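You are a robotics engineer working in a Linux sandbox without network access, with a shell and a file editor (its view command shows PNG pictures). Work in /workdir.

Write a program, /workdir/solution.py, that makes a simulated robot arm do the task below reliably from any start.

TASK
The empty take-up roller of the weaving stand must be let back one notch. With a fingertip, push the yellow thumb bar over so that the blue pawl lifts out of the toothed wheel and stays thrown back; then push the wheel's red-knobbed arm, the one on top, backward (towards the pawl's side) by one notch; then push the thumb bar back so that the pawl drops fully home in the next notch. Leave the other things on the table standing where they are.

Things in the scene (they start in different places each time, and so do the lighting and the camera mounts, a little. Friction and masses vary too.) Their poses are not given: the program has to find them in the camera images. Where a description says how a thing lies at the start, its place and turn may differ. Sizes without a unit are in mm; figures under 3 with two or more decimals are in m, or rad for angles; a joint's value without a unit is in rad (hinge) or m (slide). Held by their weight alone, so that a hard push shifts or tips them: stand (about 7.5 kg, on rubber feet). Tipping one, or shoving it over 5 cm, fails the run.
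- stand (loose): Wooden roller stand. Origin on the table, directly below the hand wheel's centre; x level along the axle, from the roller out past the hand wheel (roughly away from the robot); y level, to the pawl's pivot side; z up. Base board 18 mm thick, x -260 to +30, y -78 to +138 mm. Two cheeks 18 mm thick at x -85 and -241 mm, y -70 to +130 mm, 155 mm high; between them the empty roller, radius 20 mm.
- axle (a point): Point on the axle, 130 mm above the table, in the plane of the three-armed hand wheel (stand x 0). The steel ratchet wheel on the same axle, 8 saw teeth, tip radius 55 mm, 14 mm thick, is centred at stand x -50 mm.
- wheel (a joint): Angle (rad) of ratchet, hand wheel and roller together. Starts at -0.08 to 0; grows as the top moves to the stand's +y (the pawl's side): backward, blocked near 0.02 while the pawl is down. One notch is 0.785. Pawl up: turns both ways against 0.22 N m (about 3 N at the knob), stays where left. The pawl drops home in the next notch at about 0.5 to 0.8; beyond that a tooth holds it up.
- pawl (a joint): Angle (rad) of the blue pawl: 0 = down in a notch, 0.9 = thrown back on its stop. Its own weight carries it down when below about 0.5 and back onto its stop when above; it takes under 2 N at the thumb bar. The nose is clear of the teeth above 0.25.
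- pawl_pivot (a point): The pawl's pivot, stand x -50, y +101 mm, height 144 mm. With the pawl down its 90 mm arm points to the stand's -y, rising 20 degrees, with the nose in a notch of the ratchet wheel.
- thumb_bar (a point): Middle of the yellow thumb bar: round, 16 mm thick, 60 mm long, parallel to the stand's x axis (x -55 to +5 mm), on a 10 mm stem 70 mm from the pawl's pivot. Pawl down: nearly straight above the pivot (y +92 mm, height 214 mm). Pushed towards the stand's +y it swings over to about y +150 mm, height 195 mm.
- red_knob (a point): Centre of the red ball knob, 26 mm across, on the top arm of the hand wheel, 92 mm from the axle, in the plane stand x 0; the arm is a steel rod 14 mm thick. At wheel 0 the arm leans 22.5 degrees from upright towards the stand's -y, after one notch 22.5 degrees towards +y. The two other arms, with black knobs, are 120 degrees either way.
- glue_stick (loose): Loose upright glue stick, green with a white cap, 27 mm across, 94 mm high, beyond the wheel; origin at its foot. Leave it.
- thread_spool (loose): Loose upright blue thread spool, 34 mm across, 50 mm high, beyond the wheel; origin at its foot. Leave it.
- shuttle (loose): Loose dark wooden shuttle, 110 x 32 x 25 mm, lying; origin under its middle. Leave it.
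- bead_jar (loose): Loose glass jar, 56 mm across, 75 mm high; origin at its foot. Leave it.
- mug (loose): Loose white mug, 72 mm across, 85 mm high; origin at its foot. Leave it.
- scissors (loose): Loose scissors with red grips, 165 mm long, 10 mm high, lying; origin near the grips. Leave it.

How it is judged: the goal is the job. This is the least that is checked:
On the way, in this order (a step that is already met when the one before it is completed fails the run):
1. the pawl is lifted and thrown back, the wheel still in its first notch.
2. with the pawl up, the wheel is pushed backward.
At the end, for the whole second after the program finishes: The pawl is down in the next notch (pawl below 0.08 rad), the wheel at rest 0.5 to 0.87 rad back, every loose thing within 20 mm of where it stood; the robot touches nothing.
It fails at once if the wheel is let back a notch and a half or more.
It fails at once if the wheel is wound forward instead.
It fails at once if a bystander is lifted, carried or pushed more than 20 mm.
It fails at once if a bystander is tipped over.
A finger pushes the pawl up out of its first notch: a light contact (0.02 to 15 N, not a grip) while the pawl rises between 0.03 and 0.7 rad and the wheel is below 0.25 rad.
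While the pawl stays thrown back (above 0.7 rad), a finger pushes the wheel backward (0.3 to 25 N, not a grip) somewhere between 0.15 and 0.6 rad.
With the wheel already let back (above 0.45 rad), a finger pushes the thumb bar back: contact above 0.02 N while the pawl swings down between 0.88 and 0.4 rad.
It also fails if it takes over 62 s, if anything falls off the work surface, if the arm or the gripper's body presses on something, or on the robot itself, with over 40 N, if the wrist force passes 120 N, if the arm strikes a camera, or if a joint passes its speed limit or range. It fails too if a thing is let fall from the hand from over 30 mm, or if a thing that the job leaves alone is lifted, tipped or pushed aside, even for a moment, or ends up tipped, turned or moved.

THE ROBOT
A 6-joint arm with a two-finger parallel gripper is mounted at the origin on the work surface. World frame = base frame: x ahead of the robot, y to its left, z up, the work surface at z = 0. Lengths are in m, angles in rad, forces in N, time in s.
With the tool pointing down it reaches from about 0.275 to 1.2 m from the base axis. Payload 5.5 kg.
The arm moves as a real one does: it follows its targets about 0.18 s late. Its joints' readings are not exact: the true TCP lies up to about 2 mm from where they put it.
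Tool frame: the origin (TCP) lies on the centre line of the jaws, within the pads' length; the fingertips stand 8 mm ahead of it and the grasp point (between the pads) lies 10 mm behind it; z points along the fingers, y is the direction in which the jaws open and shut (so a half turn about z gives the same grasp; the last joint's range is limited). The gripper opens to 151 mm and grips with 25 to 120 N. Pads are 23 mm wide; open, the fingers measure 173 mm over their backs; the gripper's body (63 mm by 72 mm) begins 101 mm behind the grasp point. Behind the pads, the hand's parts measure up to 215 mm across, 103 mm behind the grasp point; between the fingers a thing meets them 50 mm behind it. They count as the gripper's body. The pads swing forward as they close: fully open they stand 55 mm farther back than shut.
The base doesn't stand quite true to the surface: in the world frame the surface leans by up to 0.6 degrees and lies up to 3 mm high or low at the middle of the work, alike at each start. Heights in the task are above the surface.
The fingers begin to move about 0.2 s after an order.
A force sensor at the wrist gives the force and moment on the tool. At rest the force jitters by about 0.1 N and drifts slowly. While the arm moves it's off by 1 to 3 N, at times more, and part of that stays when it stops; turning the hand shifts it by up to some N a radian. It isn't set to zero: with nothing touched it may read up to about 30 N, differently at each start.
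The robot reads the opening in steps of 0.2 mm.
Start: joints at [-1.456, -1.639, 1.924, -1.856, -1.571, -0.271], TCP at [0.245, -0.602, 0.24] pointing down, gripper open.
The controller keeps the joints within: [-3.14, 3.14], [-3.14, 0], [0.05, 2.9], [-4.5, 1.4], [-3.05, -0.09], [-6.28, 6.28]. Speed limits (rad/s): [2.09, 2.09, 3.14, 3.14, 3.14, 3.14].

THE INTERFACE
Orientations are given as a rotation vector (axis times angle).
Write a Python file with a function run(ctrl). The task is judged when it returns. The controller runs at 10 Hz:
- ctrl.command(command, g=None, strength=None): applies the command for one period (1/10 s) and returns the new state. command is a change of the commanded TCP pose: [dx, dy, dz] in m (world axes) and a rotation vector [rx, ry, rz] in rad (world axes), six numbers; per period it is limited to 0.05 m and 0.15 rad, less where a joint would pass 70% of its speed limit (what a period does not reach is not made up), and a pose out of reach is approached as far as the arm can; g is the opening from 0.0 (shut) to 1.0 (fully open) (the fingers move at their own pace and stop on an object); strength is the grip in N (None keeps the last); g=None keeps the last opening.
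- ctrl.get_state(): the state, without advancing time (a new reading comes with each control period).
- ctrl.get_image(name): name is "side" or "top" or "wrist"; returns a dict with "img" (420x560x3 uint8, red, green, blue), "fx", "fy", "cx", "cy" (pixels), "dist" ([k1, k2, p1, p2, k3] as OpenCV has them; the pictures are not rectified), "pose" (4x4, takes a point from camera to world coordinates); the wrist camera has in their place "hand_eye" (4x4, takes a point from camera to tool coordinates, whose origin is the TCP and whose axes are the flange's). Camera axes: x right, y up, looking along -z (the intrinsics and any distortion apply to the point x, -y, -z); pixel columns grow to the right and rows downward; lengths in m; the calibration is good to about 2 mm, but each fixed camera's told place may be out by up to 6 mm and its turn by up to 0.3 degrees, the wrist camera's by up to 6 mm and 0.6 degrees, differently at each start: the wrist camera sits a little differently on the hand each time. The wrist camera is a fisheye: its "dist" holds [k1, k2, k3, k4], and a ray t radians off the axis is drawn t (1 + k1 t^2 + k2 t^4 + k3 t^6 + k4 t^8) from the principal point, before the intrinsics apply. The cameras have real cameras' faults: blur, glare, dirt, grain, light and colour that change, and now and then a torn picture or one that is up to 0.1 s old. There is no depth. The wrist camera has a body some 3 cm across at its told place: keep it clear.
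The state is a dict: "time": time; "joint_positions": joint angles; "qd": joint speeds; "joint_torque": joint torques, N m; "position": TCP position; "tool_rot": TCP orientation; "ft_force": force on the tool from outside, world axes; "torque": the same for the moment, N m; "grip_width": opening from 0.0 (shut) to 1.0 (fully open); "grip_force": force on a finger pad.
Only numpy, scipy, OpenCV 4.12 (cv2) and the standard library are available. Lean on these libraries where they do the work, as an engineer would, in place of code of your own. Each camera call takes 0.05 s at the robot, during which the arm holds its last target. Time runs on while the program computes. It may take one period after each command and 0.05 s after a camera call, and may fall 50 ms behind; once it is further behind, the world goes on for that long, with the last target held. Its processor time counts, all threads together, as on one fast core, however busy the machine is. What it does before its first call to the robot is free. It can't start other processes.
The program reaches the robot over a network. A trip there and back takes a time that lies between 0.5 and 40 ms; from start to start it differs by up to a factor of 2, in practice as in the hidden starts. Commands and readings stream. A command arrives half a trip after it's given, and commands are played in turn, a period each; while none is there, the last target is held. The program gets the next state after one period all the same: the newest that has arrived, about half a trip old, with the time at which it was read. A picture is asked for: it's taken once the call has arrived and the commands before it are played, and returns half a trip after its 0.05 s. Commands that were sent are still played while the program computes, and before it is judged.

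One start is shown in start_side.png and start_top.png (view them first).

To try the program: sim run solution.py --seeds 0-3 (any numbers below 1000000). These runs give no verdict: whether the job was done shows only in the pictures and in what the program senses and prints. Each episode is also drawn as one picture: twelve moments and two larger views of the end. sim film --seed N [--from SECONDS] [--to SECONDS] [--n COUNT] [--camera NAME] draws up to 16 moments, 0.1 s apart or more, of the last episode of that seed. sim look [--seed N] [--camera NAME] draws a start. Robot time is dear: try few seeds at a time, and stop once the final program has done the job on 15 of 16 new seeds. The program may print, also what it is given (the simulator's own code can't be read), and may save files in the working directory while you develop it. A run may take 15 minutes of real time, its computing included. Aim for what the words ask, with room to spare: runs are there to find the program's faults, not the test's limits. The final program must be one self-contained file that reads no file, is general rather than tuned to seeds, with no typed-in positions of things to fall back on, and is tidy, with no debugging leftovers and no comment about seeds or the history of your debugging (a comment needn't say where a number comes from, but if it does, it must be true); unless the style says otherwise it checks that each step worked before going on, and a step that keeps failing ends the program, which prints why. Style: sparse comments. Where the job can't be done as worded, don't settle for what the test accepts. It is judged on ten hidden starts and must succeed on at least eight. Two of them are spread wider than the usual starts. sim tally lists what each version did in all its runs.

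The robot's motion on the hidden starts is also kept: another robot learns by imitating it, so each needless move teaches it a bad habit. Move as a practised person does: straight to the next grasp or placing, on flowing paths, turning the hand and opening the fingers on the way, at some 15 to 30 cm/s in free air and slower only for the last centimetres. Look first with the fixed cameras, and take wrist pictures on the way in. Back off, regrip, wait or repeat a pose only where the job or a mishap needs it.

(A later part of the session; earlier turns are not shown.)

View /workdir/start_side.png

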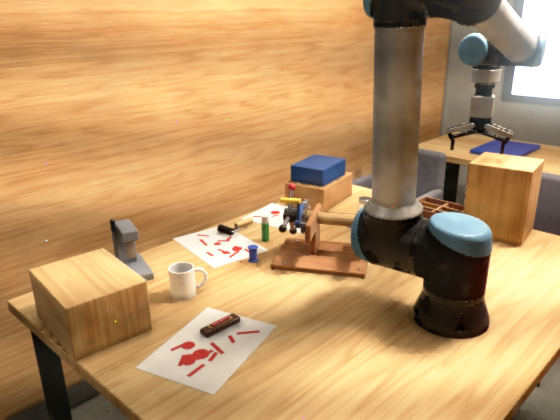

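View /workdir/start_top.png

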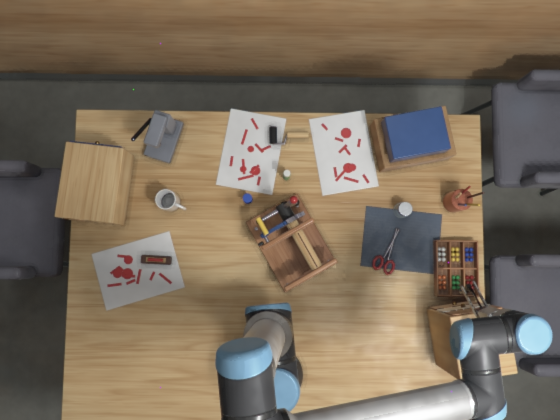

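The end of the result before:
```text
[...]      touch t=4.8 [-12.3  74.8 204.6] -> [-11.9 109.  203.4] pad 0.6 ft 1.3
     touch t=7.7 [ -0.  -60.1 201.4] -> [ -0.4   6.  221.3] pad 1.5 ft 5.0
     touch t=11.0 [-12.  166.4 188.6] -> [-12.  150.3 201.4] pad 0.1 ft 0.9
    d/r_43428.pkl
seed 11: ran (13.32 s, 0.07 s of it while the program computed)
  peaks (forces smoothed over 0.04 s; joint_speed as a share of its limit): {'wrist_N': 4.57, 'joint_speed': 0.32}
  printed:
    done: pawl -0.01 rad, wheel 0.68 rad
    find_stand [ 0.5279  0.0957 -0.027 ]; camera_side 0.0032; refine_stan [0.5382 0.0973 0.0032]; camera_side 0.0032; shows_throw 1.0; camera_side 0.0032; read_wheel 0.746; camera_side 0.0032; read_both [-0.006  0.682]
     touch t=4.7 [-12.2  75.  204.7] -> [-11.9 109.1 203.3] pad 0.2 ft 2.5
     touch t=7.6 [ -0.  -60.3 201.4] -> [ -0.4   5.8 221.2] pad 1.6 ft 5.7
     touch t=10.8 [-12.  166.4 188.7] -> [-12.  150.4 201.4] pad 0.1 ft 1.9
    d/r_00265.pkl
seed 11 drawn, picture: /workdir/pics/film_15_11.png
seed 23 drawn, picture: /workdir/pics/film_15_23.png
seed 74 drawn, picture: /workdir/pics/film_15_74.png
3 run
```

```bash
cd /workdir; python3 - <<'E'
import pickle,cv2,numpy as np
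from solution import *
st,tr,pics=pickle.load(open('d/r_00265.pkl','rb'))
P=np.array([to_stand(st,s['position']) for c,s in tr]);t=np.array([s['time'] for c,s in tr])
v=np.linalg.norm(np.diff(P,axis=0),axis=1)/np.diff(t);print((v*100).round().astype(int))
im=np.full((600,1200,3),255,np.uint8);u=lambda p:(int(450+p[1]*3500),int(600-(p[2]-.17)*3500))
for p in P: cv2.circle(im,u(p),3,(0,0,0),-1)
for L,A in((KNOB,(-.04,.7)),(BAR,(0,.9))):
    for a in A: cv2.circle(im,u(L.centre(a)),int(L.radius*3500),(0,0,255),1)
cv2.imwrite('z.png',im)
E
sim film --seed 23 --from 3.8 --to 11.8 --n 16 --camera wrist; sed -n '1,60p;195,500p' solution.py
```

View /workdir/z.png

```text
[ 2  6 13 19 21 22 24 26 27 28 28 28 28 28 28 28 28 28 28 28 28 28 28 28
 28 28 28 28 28 28 27 26 23 22 22 19 13 10 12 10  6  6  7  7  7  7  7  7
  7  7  5  2  6 12 16 17 18 19 21 21 21 21 21 18 15 15 15 13  7  3  5  6
  7  7  7  7  7  7  7  7  7  5  3  6 11 13 13 17 20 21 22 22 21 18 16 15
 15 14 13  8  2  4  6  7  7  7  7  7  7  6  3  6 11 15 13]
picture: /workdir/pics/part_0_23.png
"""Let the take-up roller back one notch: throw the pawl, push the wheel, drop the pawl.

The shut gripper points down and pushes with the back of one fingertip. Paths are laid
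out in the stand's frame; a stand pose is (x, y, yaw) in the world.
"""
from collections import Counter
from dataclasses import dataclass

import cv2
import numpy as np
from scipy import ndimage
from scipy.spatial.transform import Rotation

X, Y, Z = np.eye(3)
PERIOD = 0.1

FINGER = 0.011          # centre line of the shut jaws to the back of a finger
DEPTH = 0.003           # TCP below the pushed part's centre at the end of a push
CRUISE_Z, HOP_Z = 0.33, 0.262
SHUT_Z = 0.29           # the fingers lengthen as they shut, so they wait for this height
LOOK_Z = 0.27
VANTAGE = np.array([-0.012, 0.06, LOOK_Z])
CRUISE, HOP, DESCENT, PUSH = 0.28, 0.22, 0.14, 0.07
ACCEL = 0.8
FORCE_LIMIT = 18.0
TRIES = 3

WHEEL_START, WHEEL_GOAL, WHEEL_OK = -0.04, 0.70, (0.55, 0.82)
WHEEL_SHORTFALL = 0.05                  # the lagging arm rounds off the end of a push
PAWL_HOME, PAWL_THROWN, PAWL_STOP = 0.08, 0.55, 0.9
PAWL_OVER, PAWL_FALLING = 0.78, 0.25    # where the pushes end; its weight does the rest


class Failure(Exception):
    pass


@dataclass
class Lever:
    """A round part that swings about an axis parallel to the stand's x."""
    pivot: np.ndarray
    length: float
    lean: float
    radius: float
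    push_x: float
    colour: str
    min_contrast: float

    def centre(self, angle):
        a = np.asarray(angle)[..., None] + self.lean
        return self.pivot + self.length * (np.sin(a) * Y + np.cos(a) * Z)


KNOB = Lever(np.array([0.0, 0.0, 0.130]), 0.092, -np.pi / 8, 0.013, 0.0, "red", 0.04)
# The thumb bar is placed by its outer end, which the hand hides least.
BAR = Lever(np.array([0.005, 0.101, 0.144]), 0.0705, -0.128, 0.008, -0.012, "yellow", 0.02)


def to_world(stand, points):
    x, y, yaw = np.moveaxis(stand, -1, 0)
    turn = np.arctan2(seen[1], seen[0]) - np.arctan2(model[1], model[0])
    if abs(turn) > 0.1 or abs(np.linalg.norm(seen) - np.linalg.norm(model)) > 0.013:
        return None
    return stand_through(BAR.centre(0), to_world(stand, bar), stand[2] + turn)


def read_angle(picture, stand, lever):
    angles, shifts = np.mgrid[-0.15:1.15:0.008, -0.009:0.0091:0.003].reshape(2, -1)
    index = best_outline(picture, stand, lever, lever.centre(angles) + shifts[:, None] * X)
    return None if index is None else angles[index]


def read_wheel(picture, stand):
    return read_angle(picture, stand, KNOB)


def read_both(picture, stand):
    angles = read_angle(picture, stand, BAR), read_angle(picture, stand, KNOB)
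    return None if None in angles else angles


def shows_thrown(picture, stand):
    """Whether the thumb bar's blue stem lies back; from the knob the bar itself may be out of view."""
    pivot = BAR.pivot - 0.055 * X
    stem = pivot + np.outer(np.linspace(0.62, 0.82, 5), BAR.centre(PAWL_STOP) - BAR.pivot)
    stems = stem + np.multiply.outer(np.arange(-0.014, 0.0141, 0.001), X)[:, None]
    beside = np.hstack([stems + 0.012 * X, stems - 0.012 * X])
    return picture.contrast("blue", to_world(stand, stems), to_world(stand, beside)).max() > 0.07


def camera_side_error(shot):
    """How far the shut hand's plane of symmetry seems to lie off the tool's y = 0."""
    step, half, reach = 0.00025, 100, 40
    zs, ys = np.meshgrid(np.linspace(-0.085, -0.06, 24),
                         step * np.arange(-half - reach, half + reach + 1), indexing="ij")
    links = Picture(shot, shot["hand_eye"]).sample("light", np.dstack([np.full_like(ys, 0.018), ys, zs]))
    edges = ndimage.gaussian_filter(links, (1, 2), order=(0, 1))
    windows = [edges[:, i:i + 2 * half + 1] for i in range(2 * reach + 1)]
    mirror = np.array([-np.sum(w * w[:, ::-1]) / np.sum(w * w) for w in windows])
    return step * (mirror.argmax() - reach) if mirror.max() > 0.3 else None


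# ---------------------------------------------------------------- moving

def timed_path(start, waypoints):
    """One point per period from rest to rest through (point, speed, corner size) waypoints."""
    points, limits = [start], [0.0]
    ahead = [w[0] for w in waypoints[1:]] + [waypoints[-1][0]]
    for (corner, speed, size), after in zip(waypoints, ahead):
        back, on = points[-1] - corner, after - corner
        enter = corner + back * min(1.0, size / (np.linalg.norm(back) + 1e-9))
        leave = corner + on * min(0.6, size / (np.linalg.norm(on) + 1e-9))
        for a, b, c in ((points[-1], (points[-1] + enter) / 2, enter), (enter, corner, leave)):
            n = int((np.linalg.norm(b - a) + np.linalg.norm(c - b)) / 0.0005)
            t = np.linspace(0, 1, n + 1)[1:, None]
            points.extend((1 - t) ** 2 * a + 2 * t * (1 - t) * b + t ** 2 * c)
            limits.extend([speed] * n)
    points, squared = np.array(points), np.square(limits)
    if len(points) < 3:
        return points[-1:]
    steps = np.diff(points, axis=0)
    lengths = np.linalg.norm(steps, axis=1)
    bend = np.linalg.norm(np.diff(unit(steps), axis=0), axis=1) / lengths[1:]
    squared[1:-1] = np.minimum(squared[1:-1], ACCEL / (bend + 1e-6))
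    squared[-1] = 0
    ramp = 2 * ACCEL * np.r_[0, np.cumsum(lengths)]
    squared = np.minimum(np.minimum.accumulate(squared - ramp) + ramp,
                         np.minimum.accumulate((squared + ramp)[::-1])[::-1] - ramp)
    speeds = np.sqrt(np.maximum(squared, 0))
    times = np.r_[0, np.cumsum(2 * lengths / (speeds[1:] + speeds[:-1]))]
    ticks = np.linspace(0, times[-1], int(np.ceil(times[-1] / PERIOD)) + 1)[1:]
    return np.column_stack([np.interp(ticks, times, c) for c in points.T])


def at_height(point, z):
    return np.array([point[0], point[1], z])


def push_arc(lever, start, end):
    """TCP points that carry a lever from one angle to another, rolling on it without slip."""
    angles = np.linspace(start, end, 7)
    points = lever.centre(angles)
    points[:, 0] = lever.push_x
    points[:, 1] -= np.sign(end - start) * (lever.radius + FINGER)
    points[:, 2] -= DEPTH + lever.radius * abs(end - angles)
    return points


def down_and_along(arc, height, speed, corner):
    return ([(at_height(arc[0], height), speed, corner), (arc[0], DESCENT, 0.012)]
            + [(p, PUSH, 0.004) for p in arc[1:]])


def in_next_notch(wheel):
    return wheel is not None and WHEEL_OK[0] < wheel < WHEEL_OK[1]


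class Job:
    def __init__(self, ctrl):
        self.ctrl = ctrl
        self.state = ctrl.get_state()
        self.target = np.array(self.state["position"])
        self.rotation = Rotation.from_rotvec(self.state["tool_rot"])
        self.rest_force = np.array(self.state["ft_force"])
        self.side_errors = []
        self.stand = None
        self.back_off = np.zeros(3)
        self.pawl, self.wheel, self.wheel_set = 0.0, WHEEL_START, False

    def step(self, point, rotation=None, grip=None):
        rotation = self.rotation if rotation is None else rotation
        change = np.r_[point - self.target, (rotation * self.rotation.inv()).as_rotvec()]
        self.state = self.ctrl.command(change, g=grip, strength=25)
        self.target, self.rotation = point, rotation

    def here(self):
        return to_stand(self.stand, self.target)

    def follow(self, path):
        """Play a path; on meeting something stiff, stop pressing and report False."""
        for point in path:
            before = np.array(self.state["position"])
            self.step(to_world(self.stand, point))
            if np.linalg.norm(self.state["ft_force"] - self.rest_force) > FORCE_LIMIT:
                print("met resistance; backing off")
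                self.step(before)
                return False
        return True

    def lift_off(self, height):
        """The waypoint that takes the finger up and away from what it last pushed."""
        top = at_height(self.here() + self.back_off, height)
        self.back_off = np.zeros(3)
        return top, HOP, 0.045

    def rise(self):
        for point in timed_path(self.here(), [self.lift_off(LOOK_Z)]):
            self.step(to_world(self.stand, point))

    def go_to_vantage(self):
        path = timed_path(self.here(), [self.lift_off(LOOK_Z), (VANTAGE, HOP, 0)])
        for point in [*path, VANTAGE, VANTAGE]:    # the arm lags by two periods
            self.step(to_world(self.stand, point))

    def wrist_picture(self):
        before = self.state
        shot = self.ctrl.get_image("wrist")
        self.state = self.ctrl.get_state()
        tool = np.eye(4)
        tool[:3, :3] = Rotation.from_rotvec(self.state["tool_rot"]).as_matrix()
        tool[:3, 3] = np.average([before["position"], self.state["position"]], axis=0, weights=[3, 1])
        error = camera_side_error(shot)
        if error is not None:
            self.side_errors.append(error)
        hand_eye = np.array(shot["hand_eye"])
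        if self.side_errors:
            hand_eye[1, 3] -= np.median(self.side_errors)
        return Picture(shot, tool @ hand_eye)

    def read(self, reader):
        """A reading from a wrist picture, retaken if the part doesn't show."""
        for _ in range(TRIES):
            reading = reader(self.wrist_picture(), self.stand)
            if reading is not None:
                return reading
            self.step(self.target)
        return None

    def locate(self):
        for _ in range(2 * TRIES):
            shot = self.ctrl.get_image("top")
            self.stand = find_stand(Picture(shot, np.array(shot["pose"])))
            if self.stand is not None:
                return
        raise Failure("the top camera can't find the stand")

    def approach(self, path, turn_steps):
        """Fly in, turning and shutting the hand, until it comes down in sight of the wheel.

        Returns the rest of the path."""
        first = self.rotation
        goal = Rotation.from_euler("xz", [np.pi, self.stand[2]])
        turn = (goal * first.inv()).as_rotvec()
        for i, point in enumerate(path):
            share = min(1.0, (i + 1) / turn_steps)
            rotation = Rotation.from_rotvec(turn * share ** 2 * (3 - 2 * share)) * first
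            self.step(to_world(self.stand, point), rotation, 0.0 if point[2] > SHUT_Z else None)
            if share == 1.0 and self.state["position"][2] < LOOK_Z:
                break
        if self.state["grip_width"] > 0.02:
            raise Failure("the fingers did not shut")
        self.rest_force = np.array(self.state["ft_force"])
        return path[i + 1:]

    def first_throw(self):
        """Come in and throw the pawl, correcting the stand's pose on the way down."""
        arc = push_arc(BAR, -0.32, PAWL_OVER)
        path = timed_path(self.here(), [(at_height(self.here(), CRUISE_Z), CRUISE, 0.09)]
                          + down_and_along(arc, CRUISE_Z, CRUISE, 0.08))
        path = self.approach(path, np.flatnonzero(path[:, 2] > CRUISE_Z - 0.02)[-1])
        refined = refine_stand(self.wrist_picture(), self.stand)
        if refined is None:
            self.go_to_vantage()
            refined = self.read(refine_stand)
            if refined is None:
                raise Failure("the wrist camera can't confirm the stand's place")
            path = timed_path(self.here(), down_and_along(arc, LOOK_Z, HOP, 0.03))
        planned = self.here()
        self.stand = refined
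        fade = np.maximum(0, 1 - np.arange(1, len(path) + 1) / 5)
        self.pawl = PAWL_STOP
        return self.push(path + np.outer(fade, self.here() - planned), arc)

    def push(self, path, arc):
        self.back_off = -0.012 * np.sign(arc[-1, 1] - arc[0, 1]) * Y
        return self.follow(path)

    def hop_and_push(self, arc, ready=lambda: True):
        """Hop over the parts to an arc's start and, if all is ready there, push along it."""
        path = timed_path(self.here(), [self.lift_off(HOP_Z)] + down_and_along(arc, HOP_Z, HOP, 0.04))
        split = np.linalg.norm(path - arc[0], axis=1).argmin() + 1
        return self.follow(path[:split]) and ready() and self.push(path[split:], arc)

    def survey(self):
        angles = self.read(read_both)
        if angles is None:
            raise Failure("the wrist camera can't make out the thumb bar and the red knob")
        self.pawl, self.wheel = angles
        self.wheel_set = in_next_notch(self.wheel) and not PAWL_HOME < self.pawl < PAWL_THROWN

    def throw_pawl(self):
        room = (BAR.centre(self.pawl) - KNOB.centre(self.wheel))[1] - BAR.radius - KNOB.radius
        run_up = np.clip((room / 2 - FINGER) / BAR.length, 0.05, 0.25)
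        arc = push_arc(BAR, self.pawl - run_up, PAWL_OVER)
        self.pawl = PAWL_STOP
        return self.hop_and_push(arc)

    def turn_wheel(self):
        """Push the wheel back, or forward if it has gone too far; the pawl can only block the former."""
        way = 1 if self.wheel < WHEEL_GOAL else -1
        arc = push_arc(KNOB, self.wheel - way * 0.18, WHEEL_GOAL + way * WHEEL_SHORTFALL)
        self.wheel, self.wheel_set = WHEEL_GOAL, True
        return self.hop_and_push(arc, lambda: way < 0 or shows_thrown(self.wrist_picture(), self.stand))

    def drop_pawl(self):
        arc = push_arc(BAR, PAWL_STOP + 0.26, PAWL_FALLING)
        if not self.hop_and_push(arc, lambda: in_next_notch(self.read(read_wheel))):
            return False
        self.rise()
        self.survey()
        return True

    def work(self):
        """Each push is checked on reaching the next; after a failed check, look again and resume."""
        self.locate()
        went_well = self.first_throw()
        tried = Counter(throw_pawl=1)
        while True:
            if not went_well:
                self.go_to_vantage()
                self.survey()
                print(f"looked again: pawl {self.pawl:.2f} rad, wheel {self.wheel:.2f} rad")
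            if self.wheel_set and self.pawl <= PAWL_HOME:
                break
            if self.pawl < PAWL_THROWN:
                action = self.throw_pawl
            else:
                action = self.drop_pawl if self.wheel_set else self.turn_wheel
            tried[action.__name__] += 1
            if tried[action.__name__] > TRIES:
                raise Failure(f"{action.__name__} keeps failing")
            went_well = action()
        print(f"done: pawl {self.pawl:.2f} rad, wheel {self.wheel:.2f} rad")


def run(ctrl):
    job = Job(ctrl)
    try:
        job.work()
    except Failure as why:
        print("stopped:", why)
        if job.stand is not None:
            job.rise()
```

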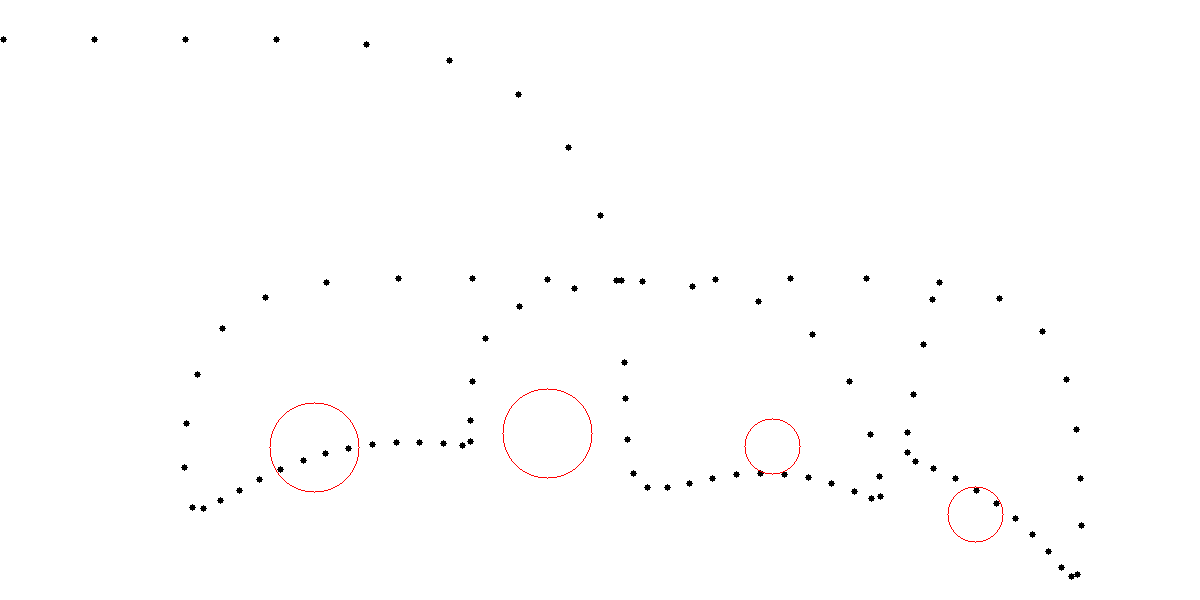

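View /workdir/pics/part_0_23.png

```bash
cd /workdir; head -8 ed.py > ed5.py; cat >> ed5.py <<'E'
cut('    def approach','        if self.state["grip_width"]','''    def approach(self, arc):
        """Fly towards an arc's start, turning and shutting the hand, until in sight of the wheel.

        Returns the rest of the path."""
        first = self.rotation
        turn = (Rotation.from_euler("xz", [np.pi, self.stand[2]]) * first.inv()).as_rotvec()
        turn_time = np.linalg.norm(turn) / MEAN_TURN_RATE
        speed = CRUISE / max(1.0, CRUISE * turn_time / np.linalg.norm(arc[0] - self.here()))
        path = timed_path(self.here(), [(at_height(self.here(), CRUISE_Z), CRUISE, 0.09)]
                          + down_and_along(arc, CRUISE_Z, speed, 0.08))
        turn_steps = np.flatnonzero(path[:, 2] > CRUISE_Z - 0.02)[-1]
        for i, point in enumerate(path):
            share = min(1.0, (i + 1) / turn_steps)
            rotation = Rotation.from_rotvec(turn * share ** 2 * (3 - 2 * share)) * first
            self.step(to_world(self.stand, point), rotation, 0.0 if point[2] > SHUT_Z else None)
            if share == 1.0 and self.state["position"][2] < LOOK_Z:
                break
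''')
cut('''        path = timed_path(self.here(), [(at_height(self.here(), CRUISE_Z), CRUISE, 0.09)]
                          + down_and_along(arc, CRUISE_Z, CRUISE''','        refined = refine','        path = self.approach(arc)\n')
rep("ACCEL = 0.8\n","ACCEL = 0.8\nMEAN_TURN_RATE = 0.95\n")
rep("-0.012 * np.sign","-0.018 * np.sign")
rep("CRUISE, HOP, DESCENT, PUSH = 0.28, 0.22, 0.14, 0.07","CRUISE, HOP, DESCENT, PUSH = 0.28, 0.22, 0.14, 0.07     # speeds")
open('solution.py','w').write(s)
E
python3 ed5.py
python3 - <<'E'
import numpy as np
from solution import *
class C:
    def __init__(s): s.p=np.array([.2446,-.6022,.24]);s.m=0;s.n=0
    def get_state(s): return dict(position=s.p.copy(),tool_rot=[-2.606,1.754,0],ft_force=np.zeros(3),grip_width=0)
    def command(s,c,**k): s.p+=c[:3];s.m=max(s.m,np.linalg.norm(c[3:]));s.n+=1;return s.get_state()
for st in([.45,-.33,1.0],[.5,-.25,.6],[.6,0,0],[.75,.3,1.],[.45,-.33,-1.]):
    c=C();j=Job(c);j.stand=np.array(st);r=j.approach(push_arc(BAR,-.32,PAWL_OVER));print(st,c.n,round(c.m,3),len(r))
E
sim run solution.py --seeds 1000-1007
```

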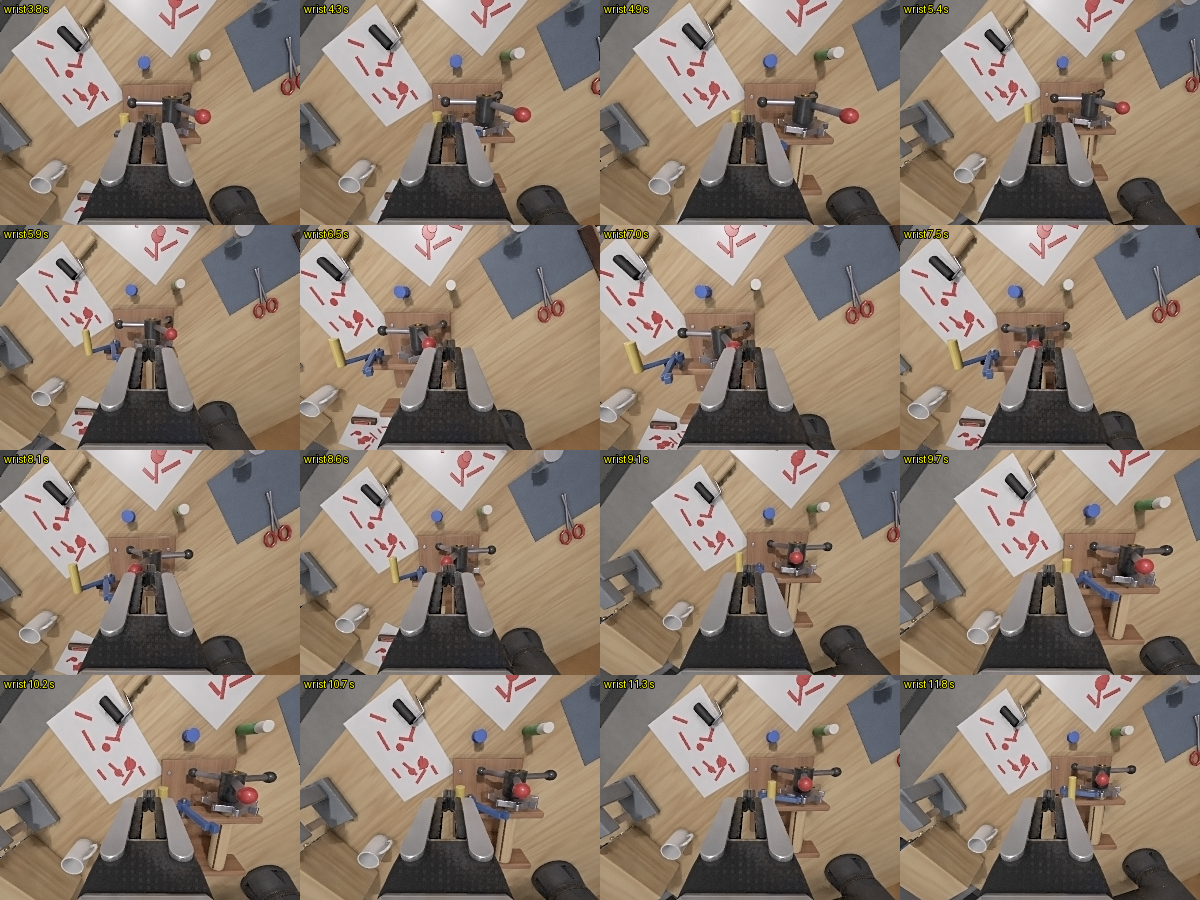

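```text
[0.45, -0.33, 1.0] 27 0.149 16
[0.5, -0.25, 0.6] 24 0.133 16
[0.6, 0, 0] 33 0.061 16
[0.75, 0.3, 1.0] 43 0.084 16
[0.45, -0.33, -1.0] 21 0.016 16
seed 1000: ran (12.78 s, 0.05 s of it while the program computed)
  peaks (forces smoothed over 0.04 s; joint_speed as a share of its limit): {'wrist_N': 4.51, 'joint_speed': 0.24}
  printed:
    done: pawl -0.01 rad, wheel 0.70 rad
seed 1001: ran (12.67 s)
  peaks (forces smoothed over 0.04 s; joint_speed as a share of its limit): {'wrist_N': 4.4, 'joint_speed': 0.27}
  printed:
    done: pawl 0.01 rad, wheel 0.69 rad
seed 1002: ran (12.59 s, 0.05 s of it while the program computed)
  peaks (forces smoothed over 0.04 s; joint_speed as a share of its limit): {'wrist_N': 5.05, 'joint_speed': 0.25}
  printed:
    done: pawl -0.03 rad, wheel 0.68 rad
seed 1003: ran (12.87 s, 0.05 s of it while the program computed)
  peaks (forces smoothed over 0.04 s; joint_speed as a share of its limit): {'wrist_N': 4.69, 'joint_speed': 0.27}
  printed:
    done: pawl 0.00 rad, wheel 0.72 rad
seed 1004: ran (12.87 s, 0.05 s of it while the program computed)
  peaks (forces smoothed over 0.04 s; joint_speed as a share of its limit): {'wrist_N': 4.82, 'joint_speed': 0.26}
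  printed:
    done: pawl -0.03 rad, wheel 0.68 rad
seed 1005: ran (12.89 s, 0.05 s of it while the program computed)
  peaks (forces smoothed over 0.04 s; joint_speed as a share of its limit): {'wrist_N': 4.74, 'joint_speed': 0.27}
  printed:
    done: pawl -0.03 rad, wheel 0.71 rad
seed 1006: ran (12.84 s)
  peaks (forces smoothed over 0.04 s; joint_speed as a share of its limit): {'wrist_N': 4.65, 'joint_speed': 0.28}
  printed:
    done: pawl 0.04 rad, wheel 0.73 rad
seed 1007: ran (13.65 s)
  peaks (forces smoothed over 0.04 s; joint_speed as a share of its limit): {'wrist_N': 4.56, 'joint_speed': 0.3}
  printed:
    done: pawl -0.01 rad, wheel 0.71 rad
seed 1000 drawn, picture: /workdir/pics/film_23_1000.png
seed 1001 drawn, picture: /workdir/pics/film_23_1001.png
seed 1002 drawn, picture: /workdir/pics/film_23_1002.png
seed 1003 drawn, picture: /workdir/pics/film_23_1003.png
seed 1004 drawn, picture: /workdir/pics/film_23_1004.png
seed 1005 drawn, picture: /workdir/pics/film_23_1005.png
seed 1006 drawn, picture: /workdir/pics/film_23_1006.png
seed 1007 drawn, picture: /workdir/pics/film_23_1007.png
8 run
```

```bash
cd /workdir; sim run solution.py --seeds 1008-1015 | grep -v drawn; python3 - <<'E'
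import cv2,glob
T=[]
for s in range(1000,1016):
    im=cv2.imread(glob.glob(f'pics/film_*_{s}.png')[0])[675:][70:290,220:500]
    im=cv2.resize(im,None,fx=1.5,fy=1.5,interpolation=cv2.INTER_CUBIC);cv2.putText(im,str(s),(5,20),0,.7,(0,255,0),2);T.append(im)
cv2.imwrite('z.png',cv2.vconcat([cv2.hconcat(T[i:i+4]) for i in range(0,16,4)]))
E
sim tally solution.py | tail -25
```

View /workdir/z.png

```text
seed 1008: ran (13.14 s)
  peaks (forces smoothed over 0.04 s; joint_speed as a share of its limit): {'wrist_N': 4.35, 'joint_speed': 0.27}
  printed:
    done: pawl -0.01 rad, wheel 0.70 rad
seed 1009: ran (13.13 s)
  peaks (forces smoothed over 0.04 s; joint_speed as a share of its limit): {'wrist_N': 4.29, 'joint_speed': 0.3}
  printed:
    done: pawl 0.03 rad, wheel 0.72 rad
seed 1010: ran (12.64 s)
  peaks (forces smoothed over 0.04 s; joint_speed as a share of its limit): {'wrist_N': 4.72, 'joint_speed': 0.3}
  printed:
    done: pawl 0.00 rad, wheel 0.72 rad
seed 1011: ran (13.03 s)
  peaks (forces smoothed over 0.04 s; joint_speed as a share of its limit): {'wrist_N': 4.33, 'joint_speed': 0.25}
  printed:
    done: pawl -0.01 rad, wheel 0.71 rad
seed 1012: ran (13.32 s)
  peaks (forces smoothed over 0.04 s; joint_speed as a share of its limit): {'wrist_N': 4.87, 'joint_speed': 0.29}
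  printed:
    done: pawl -0.01 rad, wheel 0.71 rad
seed 1013: ran (13.05 s)
  peaks (forces smoothed over 0.04 s; joint_speed as a share of its limit): {'wrist_N': 4.23, 'joint_speed': 0.25}
  printed:
    done: pawl 0.00 rad, wheel 0.69 rad
seed 1014: ran (12.83 s)
  peaks (forces smoothed over 0.04 s; joint_speed as a share of its limit): {'wrist_N': 4.77, 'joint_speed': 0.27}
  printed:
    done: pawl -0.01 rad, wheel 0.70 rad
seed 1015: ran (13.45 s)
  peaks (forces smoothed over 0.04 s; joint_speed as a share of its limit): {'wrist_N': 4.83, 'joint_speed': 0.28}
  printed:
    done: pawl -0.01 rad, wheel 0.70 rad
8 run
version 1, probe0.py: 1 runs, on seeds 0; peak wrist force 0 N, highest fall 0 mm, largest shift of a thing to be left alone 0 mm
version 2, probe1.py: 1 runs, on seeds 0; peak wrist force 8 N, highest fall 0 mm, largest shift of a thing to be left alone 0 mm
version 3, dev.py: 3 runs, on seeds 4,6,9; peak wrist force 5 N, highest fall 0 mm, largest shift of a thing to be left alone 0 mm
version 4, dev.py: 4 runs, on seeds 6,39,48,72; peak wrist force 5 N, highest fall 0 mm, largest shift of a thing to be left alone 0 mm
version 5, fault.py: 1 runs, on seeds 100; peak wrist force 4 N, highest fall 0 mm, largest shift of a thing to be left alone 0 mm
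version 6, fault.py: 1 runs, on seeds 101; peak wrist force 4 N, highest fall 0 mm, largest shift of a thing to be left alone 0 mm
version 7, fault.py: 1 runs, on seeds 101; peak wrist force 4 N, highest fall 0 mm, largest shift of a thing to be left alone 0 mm
version 8, dev.py: 3 runs, on seeds 11,23,74; peak wrist force 5 N, highest fall 0 mm, largest shift of a thing to be left alone 0 mm
version 9, solution.py as it stands: 16 runs, on seeds 1000-1015; peak wrist force 5 N, highest fall 0 mm, largest shift of a thing to be left alone 0 mm
```

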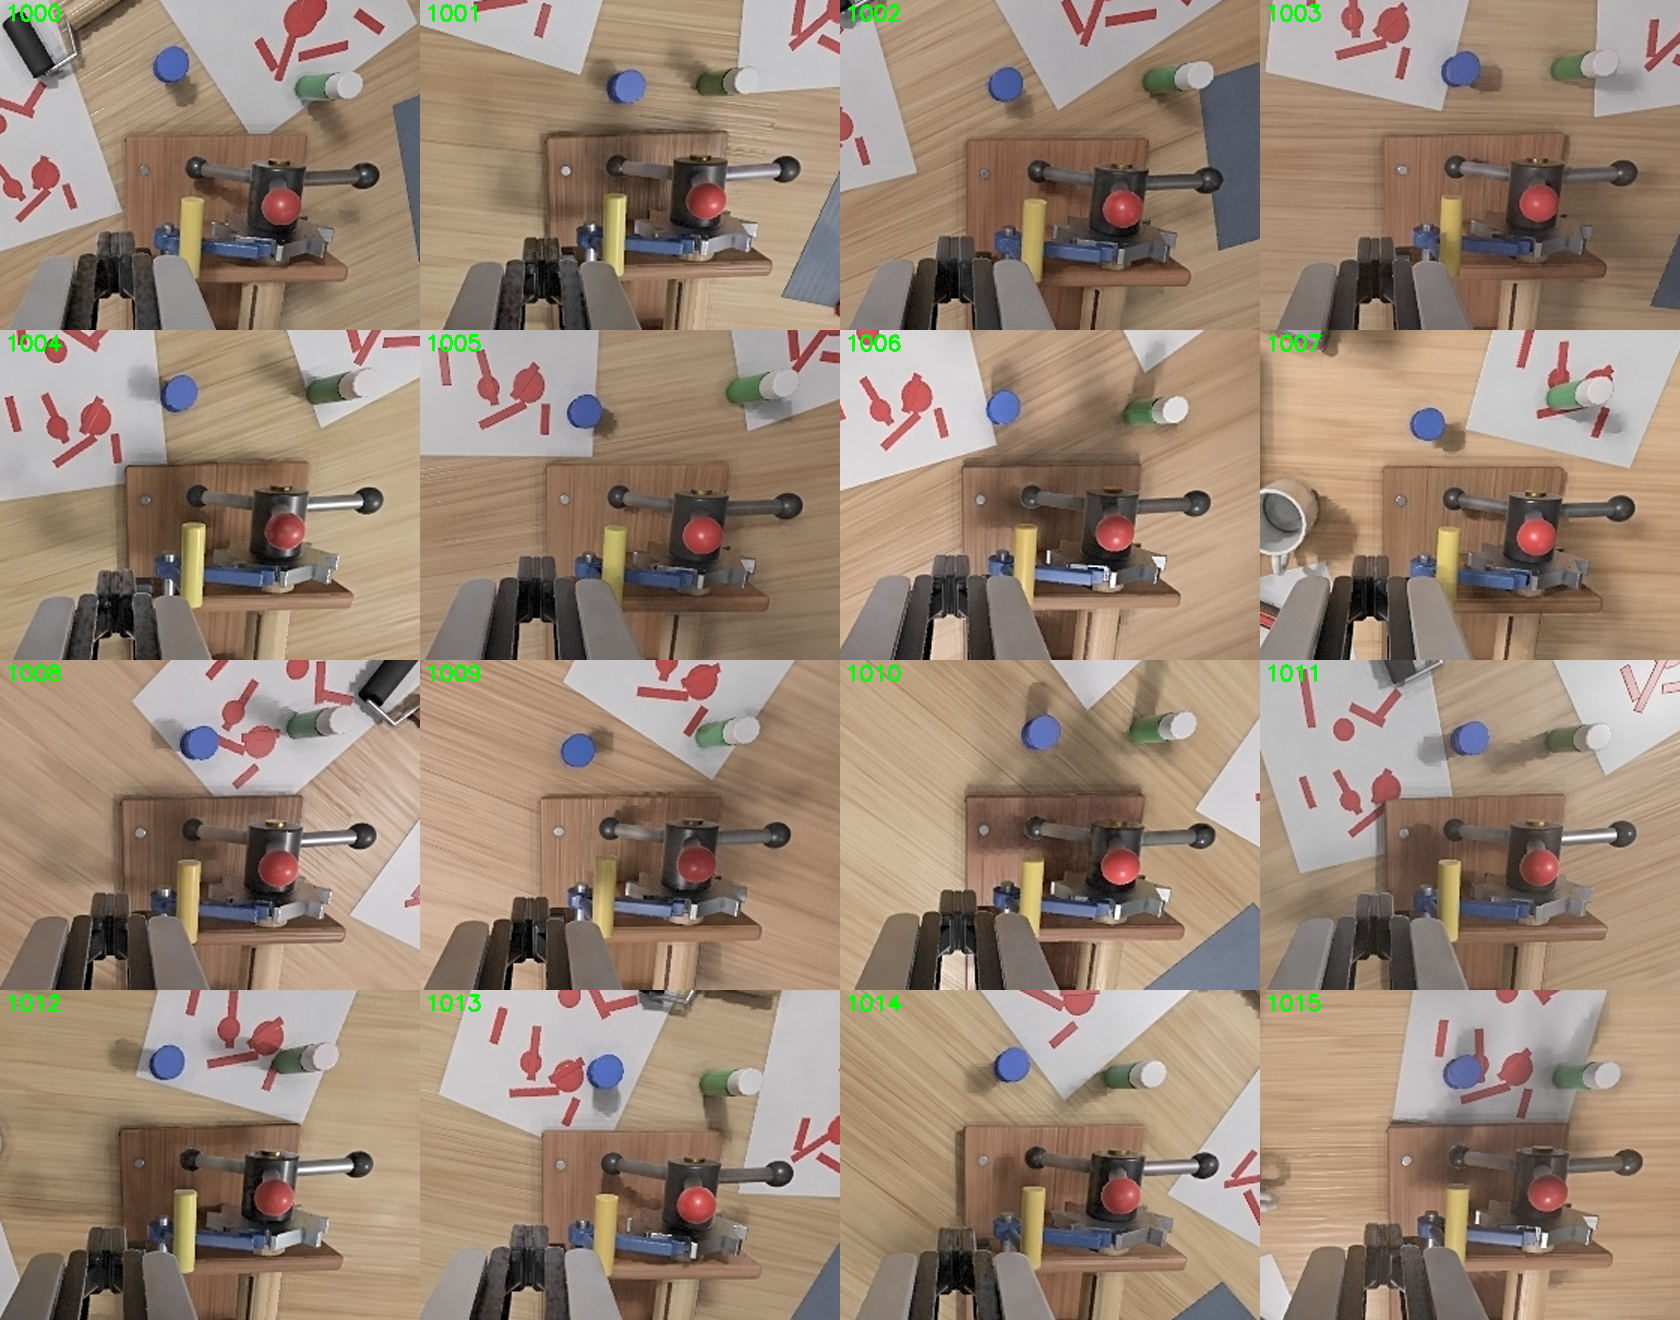

